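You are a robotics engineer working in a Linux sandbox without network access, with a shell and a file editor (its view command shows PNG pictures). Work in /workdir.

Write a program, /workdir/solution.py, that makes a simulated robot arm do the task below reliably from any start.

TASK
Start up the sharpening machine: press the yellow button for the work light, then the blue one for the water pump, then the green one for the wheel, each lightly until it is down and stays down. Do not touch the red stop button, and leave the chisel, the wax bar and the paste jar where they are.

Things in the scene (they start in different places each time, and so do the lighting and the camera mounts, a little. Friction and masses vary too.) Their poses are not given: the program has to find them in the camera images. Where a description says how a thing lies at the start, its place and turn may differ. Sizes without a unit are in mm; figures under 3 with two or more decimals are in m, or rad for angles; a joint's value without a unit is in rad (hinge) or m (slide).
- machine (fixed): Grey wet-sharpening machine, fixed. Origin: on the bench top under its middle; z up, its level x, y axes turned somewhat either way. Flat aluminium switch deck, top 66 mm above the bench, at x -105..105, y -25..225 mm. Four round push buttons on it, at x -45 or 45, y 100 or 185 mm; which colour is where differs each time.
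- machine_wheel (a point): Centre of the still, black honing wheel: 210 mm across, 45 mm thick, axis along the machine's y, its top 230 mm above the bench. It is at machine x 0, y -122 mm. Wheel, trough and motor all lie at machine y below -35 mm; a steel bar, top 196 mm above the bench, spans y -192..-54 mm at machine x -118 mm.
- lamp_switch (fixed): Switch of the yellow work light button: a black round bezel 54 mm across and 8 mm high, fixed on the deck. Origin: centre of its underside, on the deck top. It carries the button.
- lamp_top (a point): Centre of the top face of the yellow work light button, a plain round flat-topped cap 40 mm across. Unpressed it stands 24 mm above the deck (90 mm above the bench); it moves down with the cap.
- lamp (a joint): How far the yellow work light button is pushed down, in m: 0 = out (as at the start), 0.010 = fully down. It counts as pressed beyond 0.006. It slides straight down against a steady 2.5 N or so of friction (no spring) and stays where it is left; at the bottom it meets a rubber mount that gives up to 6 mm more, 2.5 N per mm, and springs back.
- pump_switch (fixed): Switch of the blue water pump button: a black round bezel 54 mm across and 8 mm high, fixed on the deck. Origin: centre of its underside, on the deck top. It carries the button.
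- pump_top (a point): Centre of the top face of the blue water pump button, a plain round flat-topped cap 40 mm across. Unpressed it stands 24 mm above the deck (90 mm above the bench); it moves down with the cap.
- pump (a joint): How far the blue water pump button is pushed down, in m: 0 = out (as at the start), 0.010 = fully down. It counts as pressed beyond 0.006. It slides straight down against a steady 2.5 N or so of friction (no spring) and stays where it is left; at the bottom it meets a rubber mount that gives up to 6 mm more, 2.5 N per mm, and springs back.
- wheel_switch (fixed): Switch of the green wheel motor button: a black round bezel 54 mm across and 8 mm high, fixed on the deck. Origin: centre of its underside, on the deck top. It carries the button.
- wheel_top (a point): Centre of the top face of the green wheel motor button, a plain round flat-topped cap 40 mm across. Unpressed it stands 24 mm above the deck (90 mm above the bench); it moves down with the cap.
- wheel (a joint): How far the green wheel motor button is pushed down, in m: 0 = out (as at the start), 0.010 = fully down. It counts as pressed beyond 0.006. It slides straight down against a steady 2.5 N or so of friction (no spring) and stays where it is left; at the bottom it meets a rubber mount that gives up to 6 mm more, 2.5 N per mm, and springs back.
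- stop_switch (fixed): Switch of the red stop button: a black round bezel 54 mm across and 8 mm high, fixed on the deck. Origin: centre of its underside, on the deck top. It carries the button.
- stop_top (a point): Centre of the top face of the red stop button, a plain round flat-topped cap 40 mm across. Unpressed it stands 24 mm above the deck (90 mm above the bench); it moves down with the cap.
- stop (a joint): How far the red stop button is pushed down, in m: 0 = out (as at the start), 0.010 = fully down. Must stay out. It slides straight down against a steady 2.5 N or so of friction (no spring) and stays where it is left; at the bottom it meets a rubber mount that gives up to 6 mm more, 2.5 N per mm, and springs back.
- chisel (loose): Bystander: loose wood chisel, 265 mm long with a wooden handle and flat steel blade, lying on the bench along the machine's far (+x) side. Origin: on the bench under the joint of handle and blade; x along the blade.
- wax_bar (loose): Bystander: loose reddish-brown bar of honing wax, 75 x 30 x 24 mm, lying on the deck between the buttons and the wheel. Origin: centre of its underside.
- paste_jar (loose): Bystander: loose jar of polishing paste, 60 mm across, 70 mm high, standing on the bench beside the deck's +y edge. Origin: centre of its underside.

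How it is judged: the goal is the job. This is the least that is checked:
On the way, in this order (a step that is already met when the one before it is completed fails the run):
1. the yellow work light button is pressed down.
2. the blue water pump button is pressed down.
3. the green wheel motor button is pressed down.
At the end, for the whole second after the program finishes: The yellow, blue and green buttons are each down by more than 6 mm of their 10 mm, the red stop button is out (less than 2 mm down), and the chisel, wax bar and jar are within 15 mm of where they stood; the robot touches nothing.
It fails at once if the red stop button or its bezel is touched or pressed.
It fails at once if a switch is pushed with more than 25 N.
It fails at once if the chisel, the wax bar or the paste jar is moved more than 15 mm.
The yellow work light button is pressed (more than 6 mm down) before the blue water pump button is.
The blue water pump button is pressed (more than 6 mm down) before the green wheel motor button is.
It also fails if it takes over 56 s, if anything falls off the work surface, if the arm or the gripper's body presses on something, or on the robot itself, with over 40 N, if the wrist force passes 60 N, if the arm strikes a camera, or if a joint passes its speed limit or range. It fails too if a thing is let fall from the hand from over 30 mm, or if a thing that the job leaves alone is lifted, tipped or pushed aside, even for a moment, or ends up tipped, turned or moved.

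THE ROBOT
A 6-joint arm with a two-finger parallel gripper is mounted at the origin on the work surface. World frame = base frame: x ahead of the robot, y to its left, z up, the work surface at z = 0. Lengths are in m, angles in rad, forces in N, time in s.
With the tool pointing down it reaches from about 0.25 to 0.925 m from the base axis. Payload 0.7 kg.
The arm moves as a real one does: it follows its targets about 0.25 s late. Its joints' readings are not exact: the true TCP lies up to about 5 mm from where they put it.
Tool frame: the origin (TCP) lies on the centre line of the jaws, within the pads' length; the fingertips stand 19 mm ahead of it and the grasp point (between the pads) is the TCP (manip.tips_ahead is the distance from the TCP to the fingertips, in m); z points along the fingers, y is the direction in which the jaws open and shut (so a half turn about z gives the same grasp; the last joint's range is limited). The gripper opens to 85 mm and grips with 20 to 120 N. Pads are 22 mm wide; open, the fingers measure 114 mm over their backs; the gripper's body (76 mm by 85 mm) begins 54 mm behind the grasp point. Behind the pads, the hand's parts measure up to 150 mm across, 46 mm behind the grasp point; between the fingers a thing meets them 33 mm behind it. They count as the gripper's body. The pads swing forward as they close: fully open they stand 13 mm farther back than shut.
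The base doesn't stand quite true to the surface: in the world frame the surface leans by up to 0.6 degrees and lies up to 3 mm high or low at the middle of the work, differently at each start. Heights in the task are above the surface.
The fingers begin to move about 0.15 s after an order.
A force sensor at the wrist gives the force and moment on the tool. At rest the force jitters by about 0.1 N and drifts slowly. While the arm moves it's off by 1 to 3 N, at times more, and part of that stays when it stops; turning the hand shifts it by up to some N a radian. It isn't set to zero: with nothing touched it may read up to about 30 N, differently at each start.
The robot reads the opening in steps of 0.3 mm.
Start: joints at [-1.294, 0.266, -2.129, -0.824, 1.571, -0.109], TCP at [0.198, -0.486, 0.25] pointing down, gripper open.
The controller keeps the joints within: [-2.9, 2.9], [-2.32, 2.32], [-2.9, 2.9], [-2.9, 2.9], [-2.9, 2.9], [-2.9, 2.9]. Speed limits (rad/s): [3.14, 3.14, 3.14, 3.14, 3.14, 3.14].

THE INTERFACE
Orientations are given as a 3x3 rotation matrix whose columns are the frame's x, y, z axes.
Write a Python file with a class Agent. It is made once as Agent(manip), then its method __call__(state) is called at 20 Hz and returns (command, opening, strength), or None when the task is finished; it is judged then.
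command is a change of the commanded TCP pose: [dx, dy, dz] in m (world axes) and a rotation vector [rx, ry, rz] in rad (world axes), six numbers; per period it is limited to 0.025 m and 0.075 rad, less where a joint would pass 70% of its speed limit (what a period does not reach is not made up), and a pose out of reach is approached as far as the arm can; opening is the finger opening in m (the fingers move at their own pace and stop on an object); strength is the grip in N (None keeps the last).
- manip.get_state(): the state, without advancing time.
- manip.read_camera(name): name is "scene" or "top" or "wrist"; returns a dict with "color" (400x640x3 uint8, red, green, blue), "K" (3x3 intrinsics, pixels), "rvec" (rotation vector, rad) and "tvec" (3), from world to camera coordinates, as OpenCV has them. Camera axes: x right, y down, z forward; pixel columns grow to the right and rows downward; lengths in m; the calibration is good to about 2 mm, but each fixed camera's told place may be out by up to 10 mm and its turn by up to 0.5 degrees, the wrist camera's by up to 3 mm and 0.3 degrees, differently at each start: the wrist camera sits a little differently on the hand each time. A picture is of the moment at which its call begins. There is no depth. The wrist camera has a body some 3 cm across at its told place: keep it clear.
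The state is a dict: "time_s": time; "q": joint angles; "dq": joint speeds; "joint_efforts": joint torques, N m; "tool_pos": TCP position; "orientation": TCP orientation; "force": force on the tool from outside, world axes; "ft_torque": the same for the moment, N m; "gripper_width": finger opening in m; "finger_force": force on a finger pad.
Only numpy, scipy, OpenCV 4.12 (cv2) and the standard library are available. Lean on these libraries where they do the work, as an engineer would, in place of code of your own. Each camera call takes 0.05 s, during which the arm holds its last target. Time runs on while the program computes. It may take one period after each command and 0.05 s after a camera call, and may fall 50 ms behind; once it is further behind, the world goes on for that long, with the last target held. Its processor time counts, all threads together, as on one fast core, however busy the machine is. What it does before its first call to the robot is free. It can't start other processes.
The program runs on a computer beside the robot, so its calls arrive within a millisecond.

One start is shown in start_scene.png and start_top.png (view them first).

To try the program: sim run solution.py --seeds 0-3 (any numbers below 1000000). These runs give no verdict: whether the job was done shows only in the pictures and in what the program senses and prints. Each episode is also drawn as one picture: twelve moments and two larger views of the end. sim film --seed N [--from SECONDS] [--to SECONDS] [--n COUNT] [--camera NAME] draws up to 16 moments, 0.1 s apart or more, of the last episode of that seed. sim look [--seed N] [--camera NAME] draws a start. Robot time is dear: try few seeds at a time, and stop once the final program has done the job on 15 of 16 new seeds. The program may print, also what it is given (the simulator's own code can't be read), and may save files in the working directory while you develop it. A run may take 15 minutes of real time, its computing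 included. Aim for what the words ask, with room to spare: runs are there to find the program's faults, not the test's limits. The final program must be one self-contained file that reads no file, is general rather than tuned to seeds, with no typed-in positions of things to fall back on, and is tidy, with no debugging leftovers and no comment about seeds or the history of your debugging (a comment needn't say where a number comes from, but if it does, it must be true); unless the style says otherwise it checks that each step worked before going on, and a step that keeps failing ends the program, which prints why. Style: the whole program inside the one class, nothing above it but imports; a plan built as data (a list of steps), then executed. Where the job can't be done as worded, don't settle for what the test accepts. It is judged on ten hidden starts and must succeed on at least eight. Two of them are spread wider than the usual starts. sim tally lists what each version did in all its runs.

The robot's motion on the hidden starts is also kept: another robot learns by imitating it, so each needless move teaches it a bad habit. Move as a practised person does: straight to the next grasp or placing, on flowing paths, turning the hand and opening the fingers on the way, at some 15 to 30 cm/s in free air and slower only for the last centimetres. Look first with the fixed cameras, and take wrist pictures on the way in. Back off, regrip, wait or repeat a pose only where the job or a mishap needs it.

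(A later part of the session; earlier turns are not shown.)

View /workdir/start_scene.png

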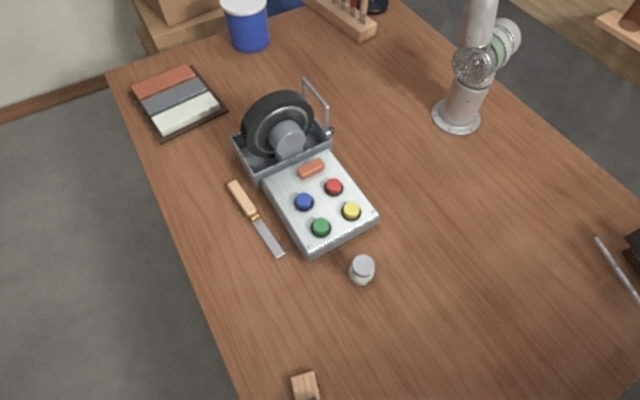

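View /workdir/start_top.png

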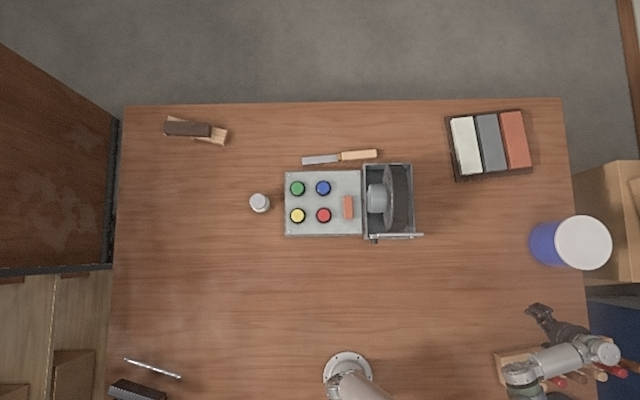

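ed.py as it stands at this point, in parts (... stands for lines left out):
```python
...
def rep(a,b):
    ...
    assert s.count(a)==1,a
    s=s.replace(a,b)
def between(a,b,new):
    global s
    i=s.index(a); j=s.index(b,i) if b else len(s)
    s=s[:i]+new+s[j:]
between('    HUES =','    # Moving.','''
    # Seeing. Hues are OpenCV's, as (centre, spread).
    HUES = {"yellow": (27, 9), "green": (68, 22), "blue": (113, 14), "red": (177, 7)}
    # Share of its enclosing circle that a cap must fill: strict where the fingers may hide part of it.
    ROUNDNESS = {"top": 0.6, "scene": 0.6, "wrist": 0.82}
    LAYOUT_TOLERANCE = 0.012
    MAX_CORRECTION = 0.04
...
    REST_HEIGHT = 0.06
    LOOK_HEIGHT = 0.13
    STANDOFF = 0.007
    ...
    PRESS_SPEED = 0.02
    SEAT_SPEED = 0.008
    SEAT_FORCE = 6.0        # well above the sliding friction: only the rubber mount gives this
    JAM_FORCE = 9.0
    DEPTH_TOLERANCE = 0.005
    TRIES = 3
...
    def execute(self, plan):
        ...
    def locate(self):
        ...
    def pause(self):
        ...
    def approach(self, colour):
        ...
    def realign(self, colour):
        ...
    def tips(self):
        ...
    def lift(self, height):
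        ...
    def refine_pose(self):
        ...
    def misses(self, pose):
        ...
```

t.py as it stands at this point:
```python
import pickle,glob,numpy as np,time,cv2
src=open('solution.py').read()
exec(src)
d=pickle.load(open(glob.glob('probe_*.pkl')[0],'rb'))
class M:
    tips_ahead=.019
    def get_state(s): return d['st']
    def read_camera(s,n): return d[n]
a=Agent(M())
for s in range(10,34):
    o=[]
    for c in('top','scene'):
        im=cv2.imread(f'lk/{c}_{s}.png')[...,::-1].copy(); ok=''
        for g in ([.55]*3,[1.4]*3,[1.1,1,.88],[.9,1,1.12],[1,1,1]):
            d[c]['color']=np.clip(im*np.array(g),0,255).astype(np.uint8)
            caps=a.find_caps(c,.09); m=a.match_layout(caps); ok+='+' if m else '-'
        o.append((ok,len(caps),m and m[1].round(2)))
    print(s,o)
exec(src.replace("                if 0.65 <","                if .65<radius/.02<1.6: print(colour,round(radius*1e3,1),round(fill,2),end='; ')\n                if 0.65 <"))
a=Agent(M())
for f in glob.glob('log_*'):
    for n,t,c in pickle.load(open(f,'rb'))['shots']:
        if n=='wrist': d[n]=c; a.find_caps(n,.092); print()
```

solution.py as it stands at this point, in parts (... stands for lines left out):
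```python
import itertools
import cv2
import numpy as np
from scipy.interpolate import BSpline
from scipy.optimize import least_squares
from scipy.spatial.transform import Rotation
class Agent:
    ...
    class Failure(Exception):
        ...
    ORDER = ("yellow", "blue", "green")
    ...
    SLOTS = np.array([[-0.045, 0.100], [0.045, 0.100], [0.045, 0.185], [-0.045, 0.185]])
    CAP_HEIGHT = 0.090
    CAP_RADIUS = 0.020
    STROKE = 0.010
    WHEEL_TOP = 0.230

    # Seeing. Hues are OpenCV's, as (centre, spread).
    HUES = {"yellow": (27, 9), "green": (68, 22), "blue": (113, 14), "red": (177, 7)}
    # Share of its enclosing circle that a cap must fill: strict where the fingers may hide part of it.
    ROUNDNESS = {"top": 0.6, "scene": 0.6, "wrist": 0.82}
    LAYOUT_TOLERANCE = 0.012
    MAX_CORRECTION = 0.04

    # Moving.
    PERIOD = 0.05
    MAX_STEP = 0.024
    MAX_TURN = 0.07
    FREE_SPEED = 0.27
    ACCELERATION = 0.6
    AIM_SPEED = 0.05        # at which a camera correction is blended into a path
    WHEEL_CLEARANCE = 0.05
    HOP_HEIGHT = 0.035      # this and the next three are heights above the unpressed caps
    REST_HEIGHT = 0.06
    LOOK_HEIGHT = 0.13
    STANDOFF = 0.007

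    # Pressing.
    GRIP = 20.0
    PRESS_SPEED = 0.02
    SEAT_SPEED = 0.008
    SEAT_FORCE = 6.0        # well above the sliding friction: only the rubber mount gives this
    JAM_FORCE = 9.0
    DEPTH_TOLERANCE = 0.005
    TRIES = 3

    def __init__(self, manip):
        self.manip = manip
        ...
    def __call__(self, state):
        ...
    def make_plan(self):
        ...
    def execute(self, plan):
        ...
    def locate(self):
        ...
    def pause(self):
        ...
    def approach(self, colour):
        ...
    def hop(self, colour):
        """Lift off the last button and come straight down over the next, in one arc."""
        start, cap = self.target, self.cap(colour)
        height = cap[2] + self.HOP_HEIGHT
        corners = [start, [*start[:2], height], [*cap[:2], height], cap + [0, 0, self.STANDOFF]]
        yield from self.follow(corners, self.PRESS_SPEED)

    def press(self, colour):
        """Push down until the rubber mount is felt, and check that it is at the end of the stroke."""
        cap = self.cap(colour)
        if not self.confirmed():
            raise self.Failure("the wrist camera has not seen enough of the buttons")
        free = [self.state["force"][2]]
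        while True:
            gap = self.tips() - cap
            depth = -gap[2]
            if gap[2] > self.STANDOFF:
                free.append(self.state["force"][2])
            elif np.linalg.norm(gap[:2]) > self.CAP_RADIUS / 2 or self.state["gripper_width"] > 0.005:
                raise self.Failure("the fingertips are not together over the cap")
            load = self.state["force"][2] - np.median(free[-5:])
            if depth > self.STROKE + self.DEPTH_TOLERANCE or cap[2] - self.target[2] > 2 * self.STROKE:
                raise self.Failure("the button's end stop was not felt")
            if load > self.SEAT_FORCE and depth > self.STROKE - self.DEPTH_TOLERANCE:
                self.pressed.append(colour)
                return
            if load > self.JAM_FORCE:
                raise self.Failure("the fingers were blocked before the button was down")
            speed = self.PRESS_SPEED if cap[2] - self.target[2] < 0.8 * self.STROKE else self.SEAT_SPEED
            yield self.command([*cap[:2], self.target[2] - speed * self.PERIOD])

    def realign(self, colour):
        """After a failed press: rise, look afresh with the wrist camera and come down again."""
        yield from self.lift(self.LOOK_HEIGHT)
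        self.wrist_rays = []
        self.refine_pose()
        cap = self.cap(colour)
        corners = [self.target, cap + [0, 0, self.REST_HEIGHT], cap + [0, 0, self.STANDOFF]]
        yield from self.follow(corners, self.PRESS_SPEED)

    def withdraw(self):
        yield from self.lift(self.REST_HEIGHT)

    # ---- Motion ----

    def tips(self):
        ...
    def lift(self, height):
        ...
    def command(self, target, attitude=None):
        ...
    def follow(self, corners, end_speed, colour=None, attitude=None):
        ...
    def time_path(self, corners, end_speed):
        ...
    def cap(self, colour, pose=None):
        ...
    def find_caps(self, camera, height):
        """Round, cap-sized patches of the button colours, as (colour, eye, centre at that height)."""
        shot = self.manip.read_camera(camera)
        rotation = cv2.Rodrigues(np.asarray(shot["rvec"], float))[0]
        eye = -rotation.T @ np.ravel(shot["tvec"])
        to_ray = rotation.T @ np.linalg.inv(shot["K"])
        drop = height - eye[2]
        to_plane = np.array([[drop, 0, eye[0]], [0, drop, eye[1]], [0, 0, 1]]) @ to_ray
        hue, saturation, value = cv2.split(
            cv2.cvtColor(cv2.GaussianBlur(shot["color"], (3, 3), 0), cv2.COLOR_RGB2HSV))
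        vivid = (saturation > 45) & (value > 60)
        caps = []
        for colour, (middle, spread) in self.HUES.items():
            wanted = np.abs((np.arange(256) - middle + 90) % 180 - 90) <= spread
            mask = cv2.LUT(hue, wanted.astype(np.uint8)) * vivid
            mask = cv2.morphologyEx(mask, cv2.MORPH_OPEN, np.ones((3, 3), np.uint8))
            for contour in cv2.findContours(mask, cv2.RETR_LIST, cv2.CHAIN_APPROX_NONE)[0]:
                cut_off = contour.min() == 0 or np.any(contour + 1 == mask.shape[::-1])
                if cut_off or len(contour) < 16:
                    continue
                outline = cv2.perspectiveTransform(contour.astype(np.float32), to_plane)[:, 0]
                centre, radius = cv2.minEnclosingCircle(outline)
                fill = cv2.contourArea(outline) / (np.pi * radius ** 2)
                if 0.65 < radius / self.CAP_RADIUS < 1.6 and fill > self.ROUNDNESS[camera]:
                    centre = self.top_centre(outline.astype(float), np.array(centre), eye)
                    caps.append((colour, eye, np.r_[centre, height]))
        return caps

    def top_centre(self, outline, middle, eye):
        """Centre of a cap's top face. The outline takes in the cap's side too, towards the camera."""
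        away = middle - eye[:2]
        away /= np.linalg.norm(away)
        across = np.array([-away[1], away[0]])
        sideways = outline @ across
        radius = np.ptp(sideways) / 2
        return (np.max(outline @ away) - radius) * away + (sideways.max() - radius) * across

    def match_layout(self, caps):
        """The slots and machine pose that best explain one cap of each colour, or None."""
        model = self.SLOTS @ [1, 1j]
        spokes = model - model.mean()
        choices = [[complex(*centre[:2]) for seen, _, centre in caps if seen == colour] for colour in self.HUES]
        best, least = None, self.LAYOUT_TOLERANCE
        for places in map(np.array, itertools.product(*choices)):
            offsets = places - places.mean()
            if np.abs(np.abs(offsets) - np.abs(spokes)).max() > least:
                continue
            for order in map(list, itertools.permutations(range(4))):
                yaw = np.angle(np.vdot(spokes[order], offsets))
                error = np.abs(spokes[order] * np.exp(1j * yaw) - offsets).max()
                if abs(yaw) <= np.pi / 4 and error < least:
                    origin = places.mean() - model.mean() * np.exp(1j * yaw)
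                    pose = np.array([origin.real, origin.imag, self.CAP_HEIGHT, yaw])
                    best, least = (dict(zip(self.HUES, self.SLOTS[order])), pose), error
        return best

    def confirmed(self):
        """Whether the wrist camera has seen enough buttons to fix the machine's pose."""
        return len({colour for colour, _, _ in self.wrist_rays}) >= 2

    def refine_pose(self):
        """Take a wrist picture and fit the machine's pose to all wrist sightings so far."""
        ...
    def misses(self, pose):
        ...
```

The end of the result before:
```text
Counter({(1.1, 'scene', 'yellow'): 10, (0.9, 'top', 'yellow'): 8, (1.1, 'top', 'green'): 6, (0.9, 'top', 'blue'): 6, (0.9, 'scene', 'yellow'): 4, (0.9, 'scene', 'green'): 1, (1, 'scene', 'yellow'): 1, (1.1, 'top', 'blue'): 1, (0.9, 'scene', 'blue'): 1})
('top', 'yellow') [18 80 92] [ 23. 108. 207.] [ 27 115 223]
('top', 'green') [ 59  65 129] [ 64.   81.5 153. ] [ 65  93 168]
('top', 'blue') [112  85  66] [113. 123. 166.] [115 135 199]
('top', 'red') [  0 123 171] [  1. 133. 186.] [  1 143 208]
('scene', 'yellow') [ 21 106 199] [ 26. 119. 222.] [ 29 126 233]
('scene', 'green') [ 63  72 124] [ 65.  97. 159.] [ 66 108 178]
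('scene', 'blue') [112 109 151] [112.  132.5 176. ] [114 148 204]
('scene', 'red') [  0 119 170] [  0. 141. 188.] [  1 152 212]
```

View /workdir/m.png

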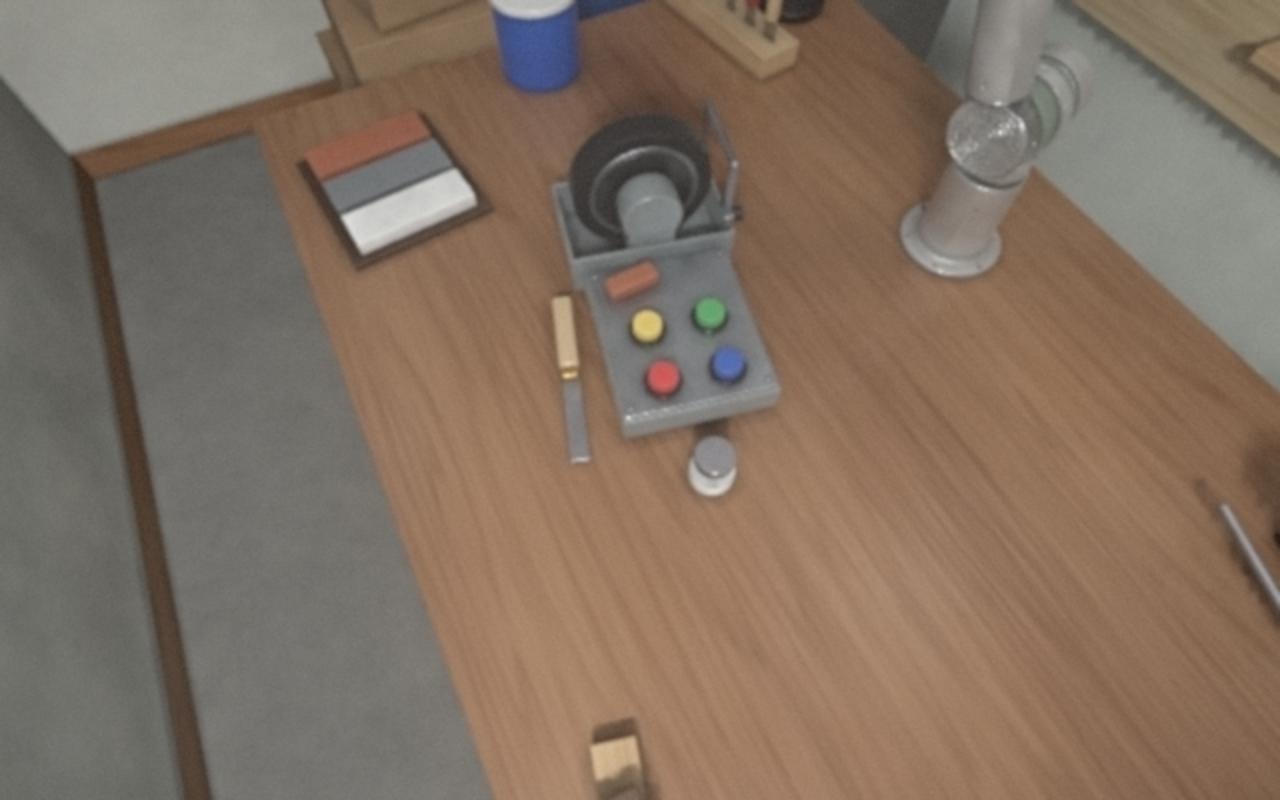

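```bash
cd /workdir; cat > ed2.py <<'E'
exec(open('ed.py').read().split("between('    HUES")[0])
rep('"yellow": (27, 9), "green": (68, 22), "blue": (113, 14), "red": (177, 7)}\n','"yellow": (26, 12), "green": (66, 25), "blue": (114, 16), "red": (178, 8)}\n    SATURATIONS = (50, 75, 30)\n')
between('        hue, saturation, value','    def top_centre','''        caps = []
        for colour, contour in self.patches(shot["color"]):
            outline = cv2.perspectiveTransform(contour.astype(np.float32), to_plane)[:, 0]
            middle, radius = cv2.minEnclosingCircle(outline)
            fill = cv2.contourArea(outline) / (np.pi * radius ** 2)
            if 0.65 < radius / self.CAP_RADIUS < 1.6 and fill > self.ROUNDNESS[camera]:
                centre = np.r_[self.top_centre(outline.astype(float), np.array(middle), eye), height]
                if not any(seen == colour and np.linalg.norm(centre - other) < self.CAP_RADIUS
                           for seen, _, other in caps):
                    caps.append((colour, eye, centre))
        return caps

    def patches(self, picture):
        """Yield (colour, contour) for the patches of each button colour that lie wholly in a picture."""
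        hue, saturation, value = cv2.split(cv2.cvtColor(cv2.GaussianBlur(picture, (3, 3), 0), cv2.COLOR_RGB2HSV))
        for colour, (middle, spread) in self.HUES.items():
            wanted = np.abs((np.arange(256) - middle + 90) % 180 - 90) <= spread
            tinted = cv2.LUT(hue, wanted.astype(np.uint8)) * (value > 60)
            for least in self.SATURATIONS:
                mask = cv2.morphologyEx(tinted * (saturation > least), cv2.MORPH_OPEN, np.ones((3, 3), np.uint8))
                for contour in cv2.findContours(mask, cv2.RETR_LIST, cv2.CHAIN_APPROX_NONE)[0]:
                    area = -cv2.contourArea(contour, oriented=True)     # negative for a hole
                    if area > 25 and contour.min() > 0 and np.all(contour + 1 < mask.shape[::-1]):
                        yield colour, contour

''')
between('        best, least = None','    def confirmed','''        best, least = None, self.LAYOUT_TOLERANCE
        for places in map(np.array, itertools.product(*choices)):
            offsets = places - places.mean()
            if np.abs(np.abs(offsets) - np.abs(spokes)).max() > self.LAYOUT_TOLERANCE:
                continue
            for order in map(list, itertools.permutations(range(4))):
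                yaw = np.angle(np.vdot(spokes[order], offsets))
                # The layout is nearly square, so of two close fits the less turned one is preferred.
                error = np.abs(spokes[order] * np.exp(1j * yaw) - offsets).mean() + 0.004 * abs(yaw)
                if error < least:
                    origin = places.mean() - model.mean() * np.exp(1j * yaw)
                    pose = np.array([origin.real, origin.imag, self.CAP_HEIGHT, yaw])
                    best, least = (dict(zip(self.HUES, self.SLOTS[order])), pose), error
        return best

''')
open('solution.py','w').write(s)
E
python3 ed2.py; sed -i '/^exec(src.replace/d; s/a.find_caps(n,.092); print()/t=time.process_time(); print([x[0] for x in a.find_caps(n,.092)],time.process_time()-t)/' t.py; python3 t.py
```

```text
10 [('+++-+', 5, array([ 0.51, -0.13,  0.09, -0.66])), ('++-++', 5, array([ 0.46, -0.14,  0.09, -0.64]))]
11 [('+++-+', 5, array([ 0.52, -0.13,  0.09, -0.25])), ('+++++', 5, array([ 0.53, -0.11,  0.09, -0.23]))]
12 [('+++++', 5, array([ 0.51,  0.02,  0.09, -0.51])), ('+++++', 4, array([ 0.49,  0.05,  0.09, -0.52]))]
13 [('+++++', 5, array([ 0.6 , -0.08,  0.09, -0.1 ])), ('+++++', 4, array([ 0.61, -0.06,  0.09, -0.02]))]
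14 [('+++++', 5, array([ 0.49, -0.11,  0.09, -0.27])), ('++-++', 4, array([ 0.44, -0.11,  0.09, -0.24]))]
15 [('+++++', 5, array([ 0.53, -0.06,  0.09, -0.58])), ('++--+', 4, array([ 0.5 , -0.04,  0.09, -0.55]))]
16 [('+++++', 5, array([0.51, 0.05, 0.09, 0.44])), ('++-++', 4, array([0.49, 0.09, 0.09, 0.49]))]
17 [('+++++', 5, array([ 0.62, -0.06,  0.09, -0.03])), ('+++++', 5, array([ 0.64, -0.04,  0.09,  0.09]))]
18 [('+++++', 4, array([0.55, 0.02, 0.09, 0.11])), ('+++++', 4, array([0.52, 0.05, 0.09, 0.16]))]
19 [('+++++', 5, array([ 0.56,  0.09,  0.09, -0.2 ])), ('+++++', 4, array([ 0.55,  0.1 ,  0.09, -0.15]))]
20 [('+++++', 5, array([0.63, 0.02, 0.09, 0.3 ])), ('+++++', 4, array([0.59, 0.02, 0.09, 0.32]))]
21 [('+++++', 5, array([ 0.56, -0.01,  0.09, -0.49])), ('+++++', 5, array([ 0.56, -0.03,  0.09, -0.44]))]
22 [('+++++', 5, array([ 0.64, -0.04,  0.09,  0.09])), ('+++++', 4, array([0.63, 0.01, 0.09, 0.1 ]))]
23 [('+++++', 4, array([ 0.56, -0.06,  0.09, -0.6 ])), ('+++++', 4, array([ 0.56, -0.02,  0.09, -0.58]))]
24 [('+++++', 4, array([ 0.58, -0.12,  0.09, -0.39])), ('+++++', 4, array([ 0.56, -0.08,  0.09, -0.37]))]
25 [('+++++', 6, array([ 0.61, -0.14,  0.09,  0.2 ])), ('++-++', 5, array([ 0.58, -0.11,  0.09,  0.16]))]
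26 [('+++-+', 4, array([0.63, 0.  , 0.09, 0.38])), ('+++++', 5, array([0.62, 0.06, 0.09, 0.45]))]
27 [('+++++', 4, array([ 0.58, -0.12,  0.09, -0.17])), ('+++++', 4, array([ 0.56, -0.07,  0.09, -0.12]))]
28 [('+++++', 5, array([0.51, 0.01, 0.09, 0.12])), ('+++++', 4, array([0.53, 0.03, 0.09, 0.16]))]
29 [('+++++', 4, array([ 0.55,  0.06,  0.09, -0.14])), ('+++++', 4, array([ 0.54,  0.13,  0.09, -0.12]))]
30 [('+++++', 5, array([ 0.47, -0.08,  0.09, -0.35])), ('+++-+', 4, array([ 0.48, -0.06,  0.09, -0.33]))]
31 [('+++++', 5, array([ 0.58, -0.06,  0.09,  0.2 ])), ('+++++', 4, array([ 0.61, -0.06,  0.09,  0.31]))]
32 [('+++++', 4, array([ 0.63, -0.01,  0.09,  0.31])), ('+++++', 5, array([0.59, 0.  , 0.09, 0.37]))]
33 [('+++++', 5, array([0.6 , 0.02, 0.09, 0.09])), ('+++++', 4, array([0.56, 0.06, 0.09, 0.13]))]
['yellow', 'green', 'blue', 'red'] 0.017191117999999506
['yellow', 'green', 'red'] 0.01732990000000001
['yellow', 'green'] 0.017194619999999716
['yellow', 'green'] 0.013959648000000158
['yellow', 'green', 'blue', 'red'] 0.013846872000000232
['yellow', 'green', 'blue', 'red'] 0.013968474000000342
['yellow', 'green', 'blue', 'red'] 0.014254066000000343
['green', 'red'] 0.015865816999999893
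```

```bash
cd /workdir; rm log_*; cat >> tail.txt <<'E'
    def make_plan(s): return super().make_plan()+[(s.inspect,(),None)]
    def press(s,c):
        yield from super().press(c); print(c,'seat depth %.1f'%((s.cap(c)[2]-s.tips()[2])*1e3))
    def inspect(s):
        print('job time',s.state['time_s'])
        mid=np.mean([s.cap(c) for c in s.HUES],0); y=s.pose[3]
        end=mid+[-.03*np.cos(y),-.03*np.sin(y),.09]
        yield from s.follow(np.linspace(s.target,end,3),0.)
        for _ in range(10): yield s.command(end)
        for c,e,p in s.find_caps('wrist',s.pose[2]):
            q=s.cap(c); r=(p-e)[:2]; k=(q-e)[:2]@r/(r@r)
            print(c,'seen down %.1f'%((k-1)*(e[2]-p[2])*1e3),end='; ')
E
cat solution.py tail.txt > dev.py
(cat dev.py; cat <<'E'
    def hop(s,c):
        if c=='blue': s.pose=s.pose+[0,0,.012,0]
        if c=='green': s.pose=s.pose+[0,0,.012,0]
        yield from super().hop(c)
E
) > dev_fault.py
sim run dev.py --seeds 10; sim run dev.py --seeds 14; sim run dev.py --seeds 16;  sim run dev_fault.py --seeds 26
cat > b.py <<'E'
import pickle,glob,os,numpy as np,cv2
rows=[]
for f in sorted(glob.glob('log_*'),key=os.path.getmtime):
    d=pickle.load(open(f,'rb')); print(f,len(d['rays']),len(d['shots']),max(l['cpu'] for l in d['log']))
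    S=[c['color'][...,::-1] for n,t,c in d['shots'] if n=='wrist']; rows.append(np.hstack([S[0],S[1],S[-1]]))
cv2.imwrite('m.png',np.vstack(rows))
E
python3 b.py
```

View /workdir/m.png

```text
seed 10: ran (11.9 s)
  peaks (forces smoothed over 0.04 s; joint_speed as a share of its limit): {'wrist_N': 11.24, 'joint_speed': 0.18}
  printed:
    yellow seat depth 5.8
    blue seat depth 5.2
    green seat depth 5.9
    job time 9.3
    yellow seen down 3.2; green seen down 1.1; blue seen down 2.6; red seen down -1.4; Done; pressed: yellow, blue, green
    log_41725.pkl [ 0.49686313 -0.13074764  0.08889474 -0.62551694]
seed 10 drawn, picture: /workdir/pics/film_4_10.png
1 run
seed 14: ran (13.15 s)
  peaks (forces smoothed over 0.04 s; joint_speed as a share of its limit): {'wrist_N': 9.46, 'joint_speed': 0.19}
  printed:
    yellow seat depth 8.6
    blue seat depth 9.9
    green seat depth 10.0
    job time 10.55
    yellow seen down 1.9; green seen down 4.6; blue seen down 4.1; red seen down -1.9; Done; pressed: yellow, blue, green
    log_30269.pkl [ 0.47751278 -0.11026114  0.09088443 -0.2359302 ]
seed 14 drawn, picture: /workdir/pics/film_5_14.png
1 run
seed 16: ran (14.05 s)
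  peaks (forces smoothed over 0.04 s; joint_speed as a share of its limit): {'wrist_N': 9.21, 'joint_speed': 0.27}
  printed:
    yellow seat depth 10.1
    blue seat depth 10.3
    green seat depth 10.4
    job time 11.45
    yellow seen down 7.5; green seen down 7.6; blue seen down 3.5; red seen down 1.0; Done; pressed: yellow, blue, green
    log_48429.pkl [0.51414173 0.07711909 0.09440753 0.43375959]
seed 16 drawn, picture: /workdir/pics/film_6_16.png
1 run
seed 26: ran (22.6 s)
  peaks (forces smoothed over 0.04 s; joint_speed as a share of its limit): {'wrist_N': 9.57, 'joint_speed': 0.23}
  printed:
    yellow seat depth 8.1
    press blue failed (try 1): the button's end stop was not felt
    blue seat depth 10.4
    press green failed (try 1): the button's end stop was not felt
    green seat depth 11.2
    job time 19.85
    yellow seen down 5.0; green seen down 2.8; blue seen down 4.1; red seen down 6.2; Done; pressed: yellow, blue, green
    log_91867.pkl [0.62359419 0.02552282 0.09114558 0.40124964]
seed 26 drawn, picture: /workdir/pics/film_7_26.png
1 run
log_41725.pkl 9 7 0.019929612000000096
log_30269.pkl 9 7 0.021104113000000035
log_48429.pkl 10 7 0.017412449999999968
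log_91867.pkl 3 8 0.036813305000000074
```

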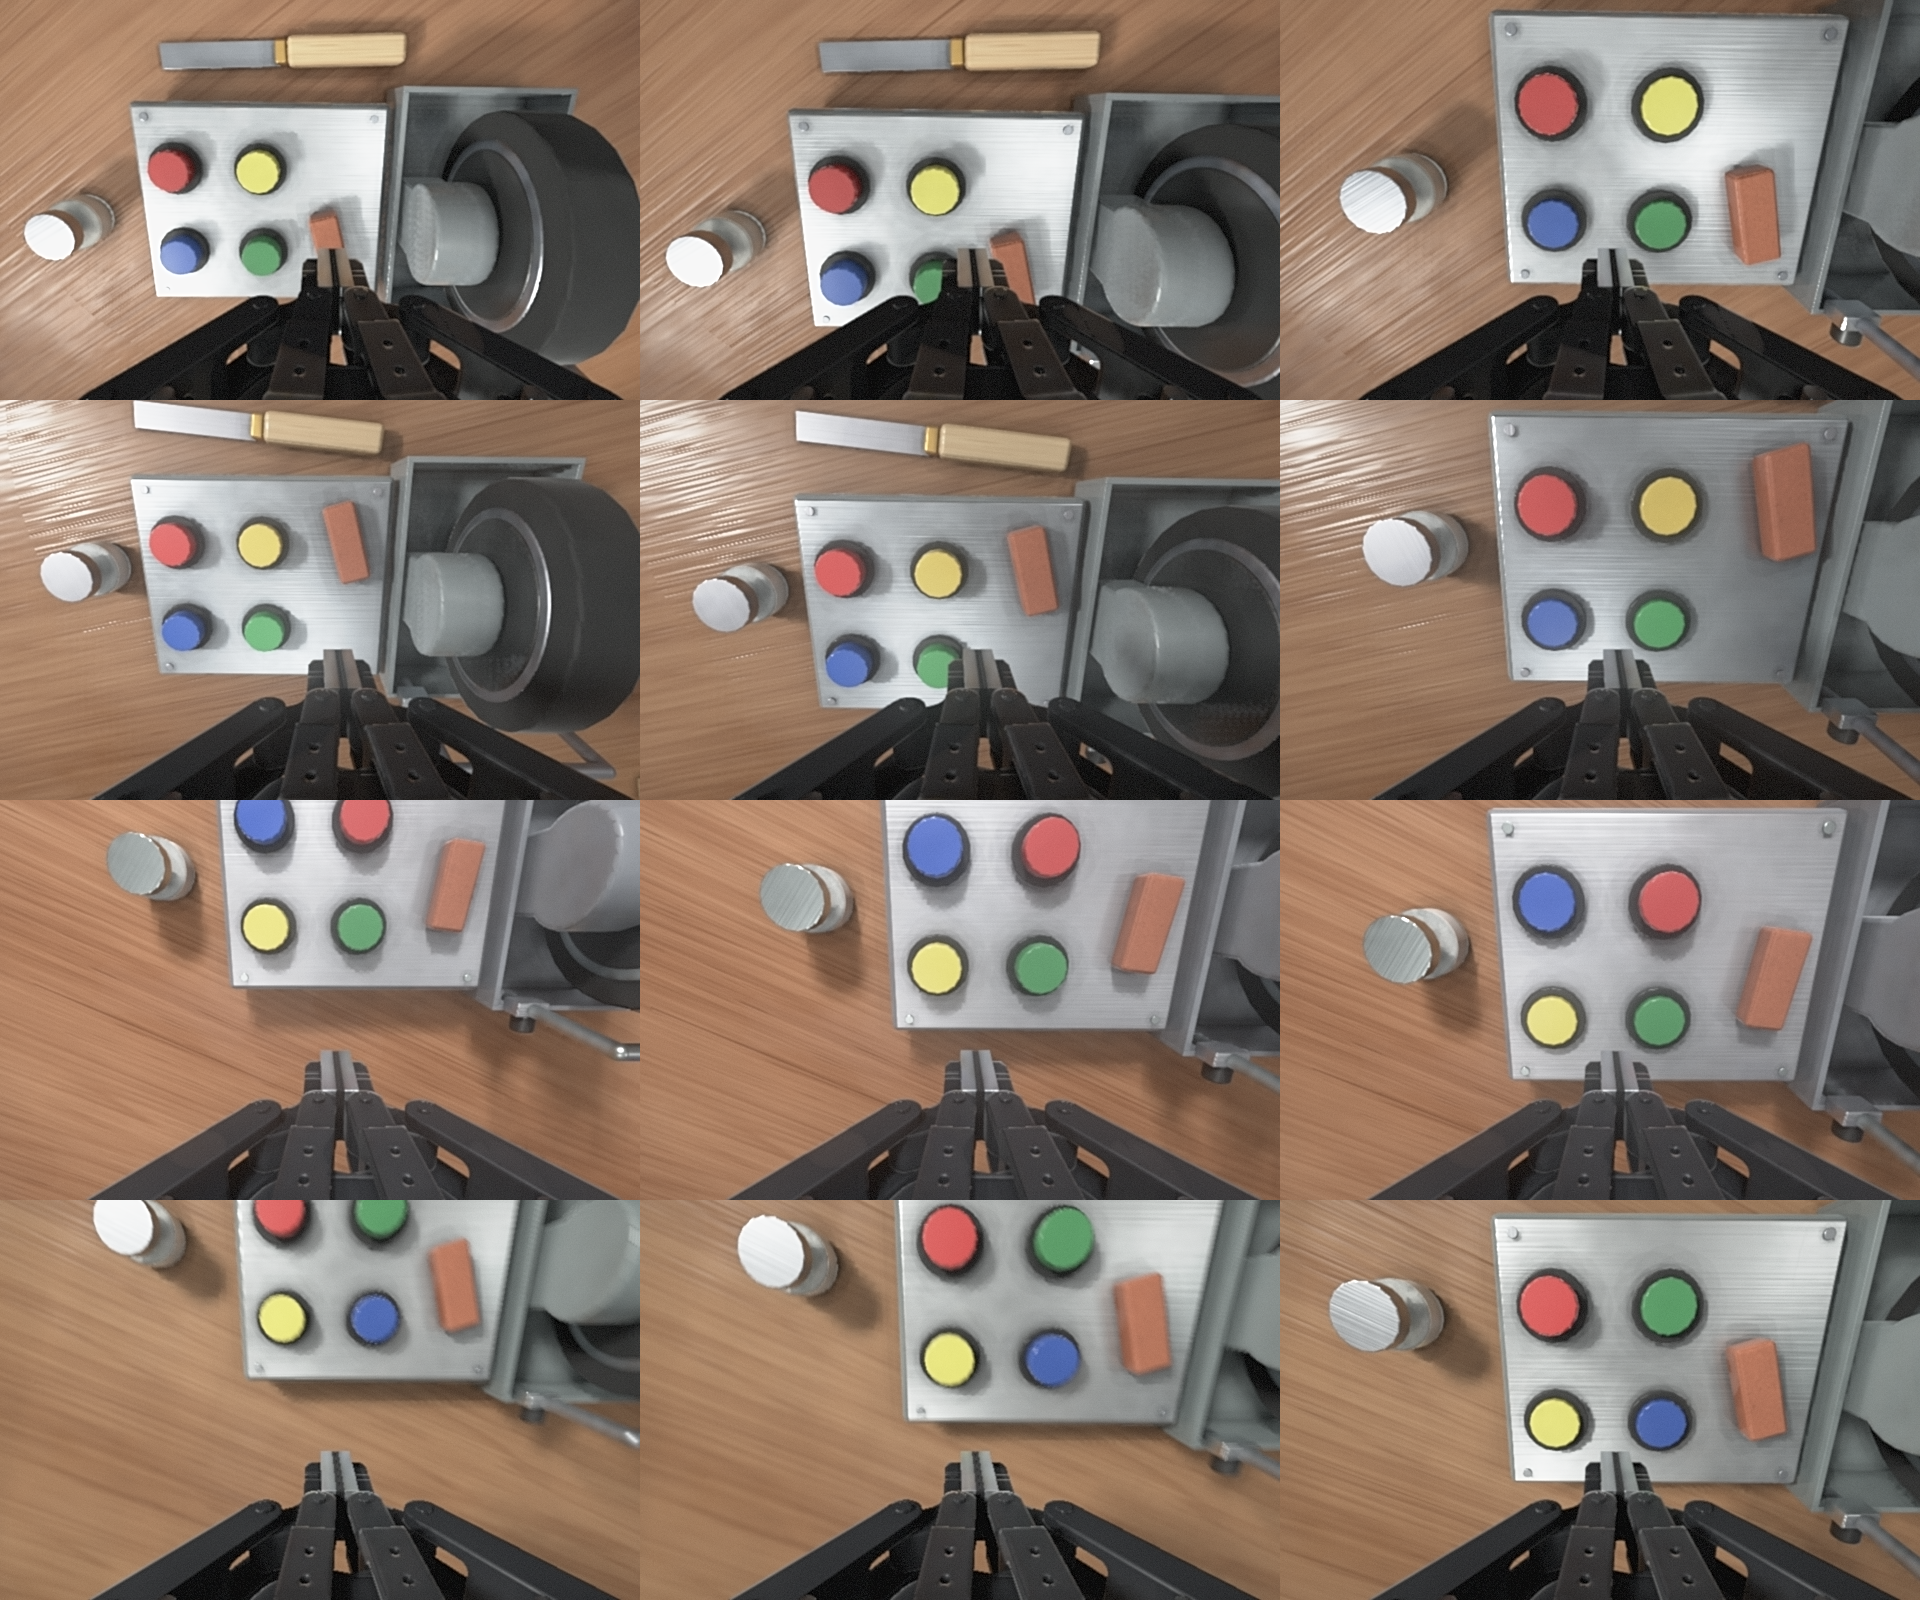

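```bash
cd /workdir; cat > c.py <<'E'
import pickle,glob,os,sys,numpy as np,cv2
from solution import Agent
np.set_printoptions(suppress=True,linewidth=220)
crops=[]
for f in sorted(glob.glob('log_*'),key=os.path.getmtime):
    d=pickle.load(open(f,'rb')); L=d['log']; print(f)
    z=np.array([(l['pose'][2]-l['tips'][2])*1e3 for l in L]); F=np.array([l['force'][2] for l in L])-L[0]['force'][2]
    idx=np.where(z>-12)[0]
    for g in np.split(idx,np.where(np.diff(idx)>1)[0]+1)[:3]:
        g=g[:np.argmax(z[g])+1]; print('  ',' '.join('%.1f:%.1f'%(z[i],F[i]) for i in g))
    class M:
        tips_ahead=.019
        def get_state(s): return L[0]
        def read_camera(s,n): return cur
    a=Agent(M()); a.slots=d['slots']
    W=[c for n,t,c in d['shots'] if n=='wrist']
    for k,cur in enumerate(W[:3]+W[-1:]):
        a.pose=L[-1]['pose'].copy(); a.wrist_rays=[]; a.pressed=list(a.ORDER) if k==3 else []
        a.refine_pose(); print('   view',k,(a.pose*1e3).round(1),(a.misses(a.pose)*1e3).round(1))
        if k in(0,3):
            row=[]; R=cv2.Rodrigues(np.array(cur['rvec']))[0]
            big=cv2.resize(cur['color'][...,::-1],None,fx=3,fy=3,interpolation=cv2.INTER_CUBIC)
            for c,e,p in a.wrist_rays:
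                P=p+.02*np.array([[np.cos(t),np.sin(t),0] for t in np.linspace(0,6.28,24)]); u=(P@R.T+np.ravel(cur['tvec']))@cur['K'].T; u=u[:,:2]/u[:,2:]*3+1
                for q in u: cv2.circle(big,tuple(q.round().astype(int).tolist()),1,(255,0,255),-1)
                row.append(cv2.getRectSubPix(big,(240,240),tuple(u.mean(0).tolist())))
            while len(row)<4: row.append(row[0]*0)
            crops.append(np.hstack(row))
cv2.imwrite('m.png',np.vstack([np.hstack(crops[i:i+2]) for i in range(0,len(crops),2)]))
E
python3 c.py
```

View /workdir/m.png

```text
log_41725.pkl
   -9.9:-0.8 -7.9:-0.3 -6.2:0.1 -4.8:3.8 -3.6:3.7 -2.5:3.6 -1.3:3.2 -0.1:3.1 1.0:3.1 2.1:2.5 3.2:2.3 4.2:2.3 5.1:4.7 5.8:6.3 6.3:7.6 6.8:8.9 7.0:8.8
   -11.3:-0.8 -9.2:0.1 -7.5:-0.0 -6.1:1.5 -5.1:2.4 -4.0:2.5 -2.9:2.5 -1.9:2.7 -0.8:2.5 0.3:3.1 1.3:2.9 2.4:2.9 3.4:2.4 4.4:3.8 5.2:5.8 5.9:7.1 6.3:8.3 6.6:9.1
   -11.9:0.6 -9.7:0.1 -7.9:0.3 -6.3:-0.1 -5.2:3.1 -4.1:3.2 -3.0:2.9 -1.9:2.9 -0.8:2.3 0.3:3.1 1.3:2.6 2.4:2.6 3.4:3.1 4.4:3.8 5.3:6.2 5.9:7.8 6.5:9.2 6.9:10.1 7.1:10.3
   view 0 [ 497.1 -130.6   87.5 -628. ] [ 0.1 -0.3 -0.4  0.5  0.2 -1.   0.1  0.7]
   view 1 [ 496.8 -130.8   89.6 -625. ] [ 0.2  0.2 -0.2  0.2 -0.1 -0.4]
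   view 2 [ 496.  -130.    88.4 -626. ] [0. 0. 0. 0.]
   view 3 [ 495.3 -130.1   93.2 -626. ] [ 0.   0.3 -0.2  0.  -0.  -0.2  0.3 -0.1]
log_30269.pkl
   -10.2:0.0 -8.1:-1.2 -6.3:-0.7 -4.8:0.0 -3.4:-0.3 -2.2:2.4 -1.1:2.9 -0.0:2.7 1.1:2.8 2.2:2.9 3.3:2.5 4.4:2.7 5.3:2.3 6.1:2.7 6.8:2.4 7.4:2.5 7.9:3.8 8.3:4.9 8.6:6.4 9.0:6.8 9.3:7.8 9.4:7.5
   -10.2:-1.3 -8.3:-0.3 -6.6:-0.2 -5.2:0.3 -3.9:-0.3 -2.7:-0.6 -1.6:1.9 -0.7:2.4 0.3:2.4 1.4:2.8 2.4:2.6 3.4:2.7 4.5:2.7 5.4:2.8 6.2:2.7 6.9:2.7 7.5:2.8 8.0:2.4 8.5:2.6 8.9:3.5 9.2:4.6 9.6:5.4 9.9:6.7 10.3:7.3 10.6:8.1 10.7:8.3
   -10.8:0.3 -8.8:0.2 -7.3:0.1 -5.9:0.1 -4.7:0.3 -3.6:-0.6 -2.5:-0.1 -1.5:2.8 -0.6:3.1 0.4:2.8 1.4:3.0 2.5:2.6 3.5:2.9 4.5:2.6 5.5:2.4 6.3:2.2 7.0:2.1 7.5:2.1 8.1:2.4 8.5:3.5 8.9:4.5 9.3:5.0 9.6:5.9 10.0:6.9 10.3:7.9 10.6:8.7 10.8:8.8
   view 0 [ 477.9 -110.2   89.8 -234.9] [-0.5 -0.1  0.7 -0.4 -0.1  0.5 -0.   0. ]
   view 1 [ 476.9 -109.9   91.1 -239.5] [ 0.  -0.1  0.1  0.  -0.1  0.1]
   view 2 [ 478.  -110.8   91.2 -229.1] [0. 0. 0. 0.]
   view 3 [ 475.  -110.1   92.8 -241.3] [-0.1 -0.7  0.3  0.1  0.2  0.1 -0.3  0.4]
log_48429.pkl
   -10.1:-0.5 -8.1:0.2 -6.3:0.5 -4.8:0.3 -3.4:0.1 -2.1:-0.1 -0.9:2.7 0.2:2.9 1.3:3.1 2.3:2.5 3.4:2.7 4.5:2.9 5.4:2.6 6.2:3.0 6.9:2.5 7.5:2.2 8.1:2.8 8.5:2.3 9.0:2.4 9.4:3.4 9.7:4.7 10.1:5.6 10.5:6.4 10.8:6.9 10.9:7.3
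   -11.5:0.3 -9.5:-0.4 -7.9:-0.2 -6.6:-0.3 -5.5:-0.8 -4.4:-0.2 -3.4:-0.3 -2.4:-0.3 -1.4:-0.1 -0.5:2.6 0.4:3.3 1.3:2.6 2.2:2.5 3.2:2.3 4.1:2.3 5.0:2.5 5.7:2.4 6.3:2.7 6.9:2.8 7.3:2.6 7.8:2.4 8.2:2.6 8.6:2.5 9.0:3.3 9.3:3.7 9.7:4.3 10.0:5.1 10.3:6.1 10.7:7.1 11.0:7.6 11.1:8.0
   -10.3:-0.3 -8.4:-1.0 -6.8:-0.2 -5.3:0.6 -4.0:-0.6 -2.8:0.2 -1.6:-0.1 -0.6:3.1 0.4:3.1 1.4:2.5 2.5:2.9 3.5:2.6 4.5:2.7 5.5:2.6 6.3:2.9 7.0:2.9 7.5:2.4 8.1:2.2 8.5:2.3 9.0:3.1 9.3:3.9 9.7:4.5 10.1:5.9 10.4:6.6 10.8:7.2 11.1:8.4 11.2:8.6
   view 0 [514.9  76.5  94.4 432.5] [-0.  0. -0.  0.]
   view 1 [513.9  77.1  94.1 431.2] [ 0.  -0.   0.   0.1 -0.1  0.1  0.  -0.1]
   view 2 [513.5  77.3  95.2 432. ] [-0.  -0.1 -0.1 -0.1  0.2 -0.  -0.1  0.2]
   view 3 [514.3  77.7  96.5 435. ] [ 0.   0.2  0.  -0.2  0.  -0.1 -0.1  0.2]
log_91867.pkl
   -10.8:-0.2 -8.6:-0.3 -6.7:-0.1 -5.1:-0.6 -3.6:1.3 -2.4:3.3 -1.3:3.4 -0.1:2.9 1.0:3.1 2.2:3.5 3.3:2.9 4.3:2.7 5.3:2.2 6.1:2.7 6.8:3.5 7.3:4.7 7.7:5.6 20.1:7.0 20.5:7.7 20.8:8.4 21.0:8.7
   -11.1:-0.1 -9.4:-0.0 -8.0:0.5 -6.8:0.2 -5.8:0.6 -4.8:0.4 -3.7:-0.2 -2.3:0.1 -1.0:0.0 0.2:-0.1 1.3:0.3 2.4:-0.8 3.5:-0.4 4.6:-0.0 5.5:-0.3 6.4:0.0 7.0:-0.1 7.6:0.3 8.1:2.0 8.5:2.3 8.8:2.1 9.2:2.6 9.7:2.6 10.1:2.7 10.6:2.5 11.0:2.4 11.4:2.3 11.9:2.5 12.3:2.6 12.7:2.2 13.1:2.3 13.5:2.4 13.9:2.1 14.3:1.6 14.7:1.7 15.1:2.4 15.5:2.6 15.9:2.1 16.1:2.0 16.1:1.9
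   -11.8:0.7 -9.6:-0.0 -7.8:-0.8 -6.1:-0.9 -4.7:-0.6 -3.3:0.0 -2.1:0.0 -0.9:0.1 0.3:-0.4 1.4:-0.4 2.5:-0.4 3.6:-0.9 4.6:-0.7 5.6:-0.5 6.4:-0.5 7.0:2.1 7.5:1.9 7.9:2.3 8.4:2.6 8.9:3.0 9.3:4.1 9.7:4.6 10.0:5.6 22.4:6.4 22.7:7.5 23.0:8.0 23.2:8.0
   view 0 [624.   23.7  86.1 400.3] [-0.  0. -0.  0.]
   view 1 [623.2  24.5  88.1 404. ] [-0.1  0.2 -0.7  0.5  0.2 -0.7  0.5 -0.1]
   view 2 [623.8  23.9  86.2 403. ] [ 0.5 -0.1  0.3 -0.5 -0.2  0.2 -0.7  0.4]
   view 3 [622.6  24.   92.6 403.2] [-0.3  0.1  0.2 -0.2  0.2  0.3 -0.2 -0.2]
```

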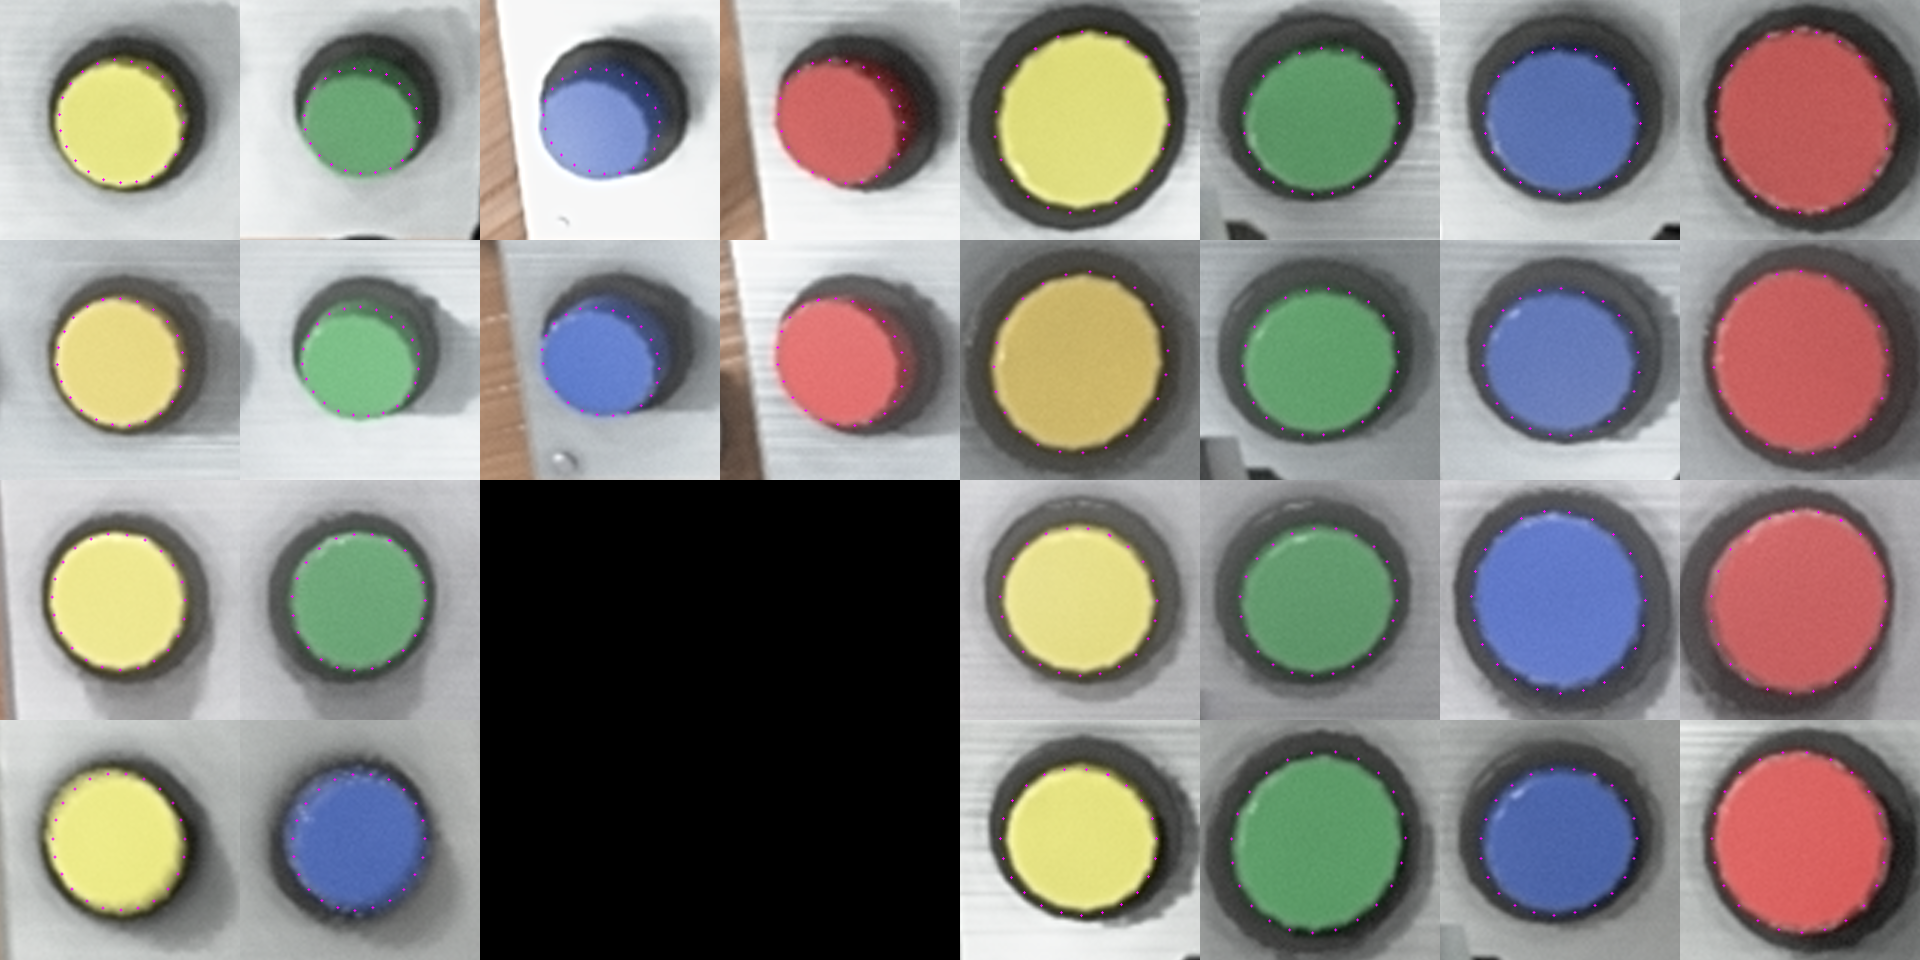

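```bash
cd /workdir; cat > ed3.py <<'E'
exec(open('ed.py').read().split("between('    HUES")[0])
rep('STANDOFF = 0.007','STANDOFF = 0.010')
between('    SEAT_FORCE =','    TRIES','''    TOUCH_FORCE = 1.25      # half the sliding friction
    SEAT_FORCE = 6.0        # well above the sliding friction: only the rubber mount gives this
    JAM_FORCE = 10.0
    PRESSED_DEPTH = 0.006
    SEAT_DEPTH = 0.011      # the stroke and the mount's give at the seat force
    MAX_DEPTH = 0.022       # of the target, which runs ahead of the arm
''')
between('    def press(','    def realign','''    def press(self, colour):
        """Push down until the rubber mount is felt, and check that the cap has travelled its stroke."""
        cap = self.cap(colour)
        if not self.confirmed():
            raise self.Failure("the wrist camera has not seen enough of the buttons")
        free = [self.state["force"][2]]
        touch_height, evidence = cap[2], 0.0
        while self.target[2] > cap[2] - self.MAX_DEPTH:
            tips, force = self.tips(), self.state["force"][2]
            clear = tips[2] > cap[2] + self.STANDOFF
            load = force - np.median(free[-5:])
            if clear:
                free.append(force)
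            # A running sum marks where the friction set in; one noisy reading cannot reset it.
            evidence = 0.0 if clear else max(evidence + load - self.TOUCH_FORCE, 0.0)
            if evidence == 0.0:
                touch_height = tips[2]
            top = max(cap[2], touch_height) if evidence > self.TOUCH_FORCE else cap[2]

            astray = np.linalg.norm((tips - cap)[:2]) > self.CAP_RADIUS / 2
            if tips[2] < top and (astray or self.state["gripper_width"] > 0.005):
                raise self.Failure("the fingertips are not together over the cap")
            if load > self.SEAT_FORCE and top - tips[2] > self.PRESSED_DEPTH:
                self.pose = np.r_[self.pose[:2], tips[2] + self.SEAT_DEPTH, self.pose[3]]
                self.pressed.append(colour)
                print(f"{colour}: down, end stop felt {1000 * (touch_height - tips[2]):.1f} mm after first touch")
                return
            if load > self.JAM_FORCE:
                raise self.Failure("the fingers were blocked before the button was down")
            speed = self.PRESS_SPEED if top - self.target[2] < 0.8 * self.STROKE else self.SEAT_SPEED
            yield self.command([*cap[:2], self.target[2] - speed * self.PERIOD])
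        raise self.Failure("the button's end stop was not felt")

''')
rep('''        radius = np.ptp(sideways) / 2
        return (np.max(outline @ away) - radius) * away + (sideways.max() - radius) * across''','''        return (np.max(outline @ away) - self.CAP_RADIUS) * away + (sideways.min() + sideways.max()) / 2 * across''')
open('solution.py','w').write(s)
E
python3 ed3.py; python3 c.py | grep -E 'log|view'; python3 t.py | head -24 | cut -c1-60
```

```text
log_41725.pkl
   view 0 [ 496.9 -129.    87.1 -627.4] [-0.3  0.4 -1.   0.   0.5 -2.7  0.7  0.7]
   view 1 [ 495.7 -129.1   89.7 -629.3] [-0.2  0.3 -0.3 -0.2  0.5 -0.1]
   view 2 [ 495.2 -129.1   90.6 -632.6] [0. 0. 0. 0.]
   view 3 [ 495.8 -130.2   95.1 -623.5] [-0.5  0.   0.1  0.  -0.1 -0.4  0.5  0.4]
log_30269.pkl
   view 0 [ 477.7 -109.2   90.7 -233.1] [-0.8  0.5  0.5 -0.9 -0.2  0.5  0.4 -0.2]
   view 1 [ 475.3 -108.8   92.2 -244.6] [-0.4 -0.1  0.1 -0.4  0.3  0.5]
   view 2 [ 476.5 -110.    94.3 -238. ] [0. 0. 0. 0.]
   view 3 [ 475.2 -110.    94.5 -240.9] [-0.4 -1.2  0.4  0.1  0.3 -0.1 -0.3  1.3]
log_48429.pkl
   view 0 [515.3  77.7 103.  438.7] [-0.  0. -0.  0.]
   view 1 [513.8  77.4  99.4 431.7] [-0.8 -0.4  0.3  0.8  0.4  0.1 -0.1 -0.3]
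   view 2 [513.4  77.4  98.  430.1] [-0.5 -0.6  0.   0.4  0.7  0.1 -0.2  0. ]
   view 3 [514.4  77.7  98.6 434. ] [-0.2  0.1  0.4  0.4 -0.3  0.1  0.1 -0.6]
log_91867.pkl
   view 0 [624.3  25.5 102.2 408.3] [-0.  0. -0.  0.]
   view 1 [623.2  24.7  92.6 405.6] [-0.4  0.  -0.8  0.5  0.3 -0.4  1.  -0.1]
   view 2 [624.3  24.   89.8 404.5] [ 1.  -0.3  0.5 -0.7 -0.5  0.3 -0.9  0.7]
   view 3 [623.   24.6  93.6 407.3] [ 0.   0.1  0.  -0.1  0.1  0.  -0.1  0. ]
10 [('+++-+', 5, array([ 0.51, -0.13,  0.09, -0.66])), ('++-
11 [('+++-+', 5, array([ 0.52, -0.13,  0.09, -0.25])), ('+++
12 [('+++++', 5, array([ 0.51,  0.02,  0.09, -0.51])), ('+++
13 [('+++++', 5, array([ 0.61, -0.08,  0.09, -0.09])), ('+++
14 [('+++++', 5, array([ 0.5 , -0.11,  0.09, -0.27])), ('++-
15 [('+++++', 5, array([ 0.53, -0.06,  0.09, -0.55])), ('++-
16 [('+++++', 5, array([0.51, 0.05, 0.09, 0.45])), ('++-++',
17 [('+++++', 5, array([ 0.63, -0.06,  0.09, -0.03])), ('+++
18 [('+++++', 4, array([0.56, 0.02, 0.09, 0.12])), ('+++++',
19 [('+++++', 5, array([ 0.56,  0.09,  0.09, -0.19])), ('+++
20 [('+++++', 5, array([0.63, 0.02, 0.09, 0.31])), ('+++++',
21 [('+++++', 5, array([ 0.56, -0.01,  0.09, -0.52])), ('+++
22 [('+++++', 5, array([ 0.65, -0.04,  0.09,  0.09])), ('+++
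23 [('+++++', 4, array([ 0.56, -0.06,  0.09, -0.6 ])), ('+++
24 [('+++++', 4, array([ 0.58, -0.12,  0.09, -0.4 ])), ('+++
25 [('+++++', 6, array([ 0.61, -0.14,  0.09,  0.23])), ('++-
26 [('+++-+', 4, array([0.63, 0.  , 0.09, 0.36])), ('+++++',
27 [('+++++', 4, array([ 0.58, -0.12,  0.09, -0.15])), ('+++
28 [('+++++', 5, array([0.51, 0.01, 0.09, 0.11])), ('+++++',
29 [('+++++', 4, array([ 0.55,  0.07,  0.09, -0.16])), ('+++
30 [('+++++', 5, array([ 0.47, -0.08,  0.09, -0.37])), ('+++
31 [('+++++', 5, array([ 0.57, -0.06,  0.09,  0.17])), ('+++
32 [('+++++', 4, array([ 0.64, -0.01,  0.09,  0.32])), ('+++
33 [('+++++', 5, array([0.6 , 0.02, 0.09, 0.08])), ('+++++',
```

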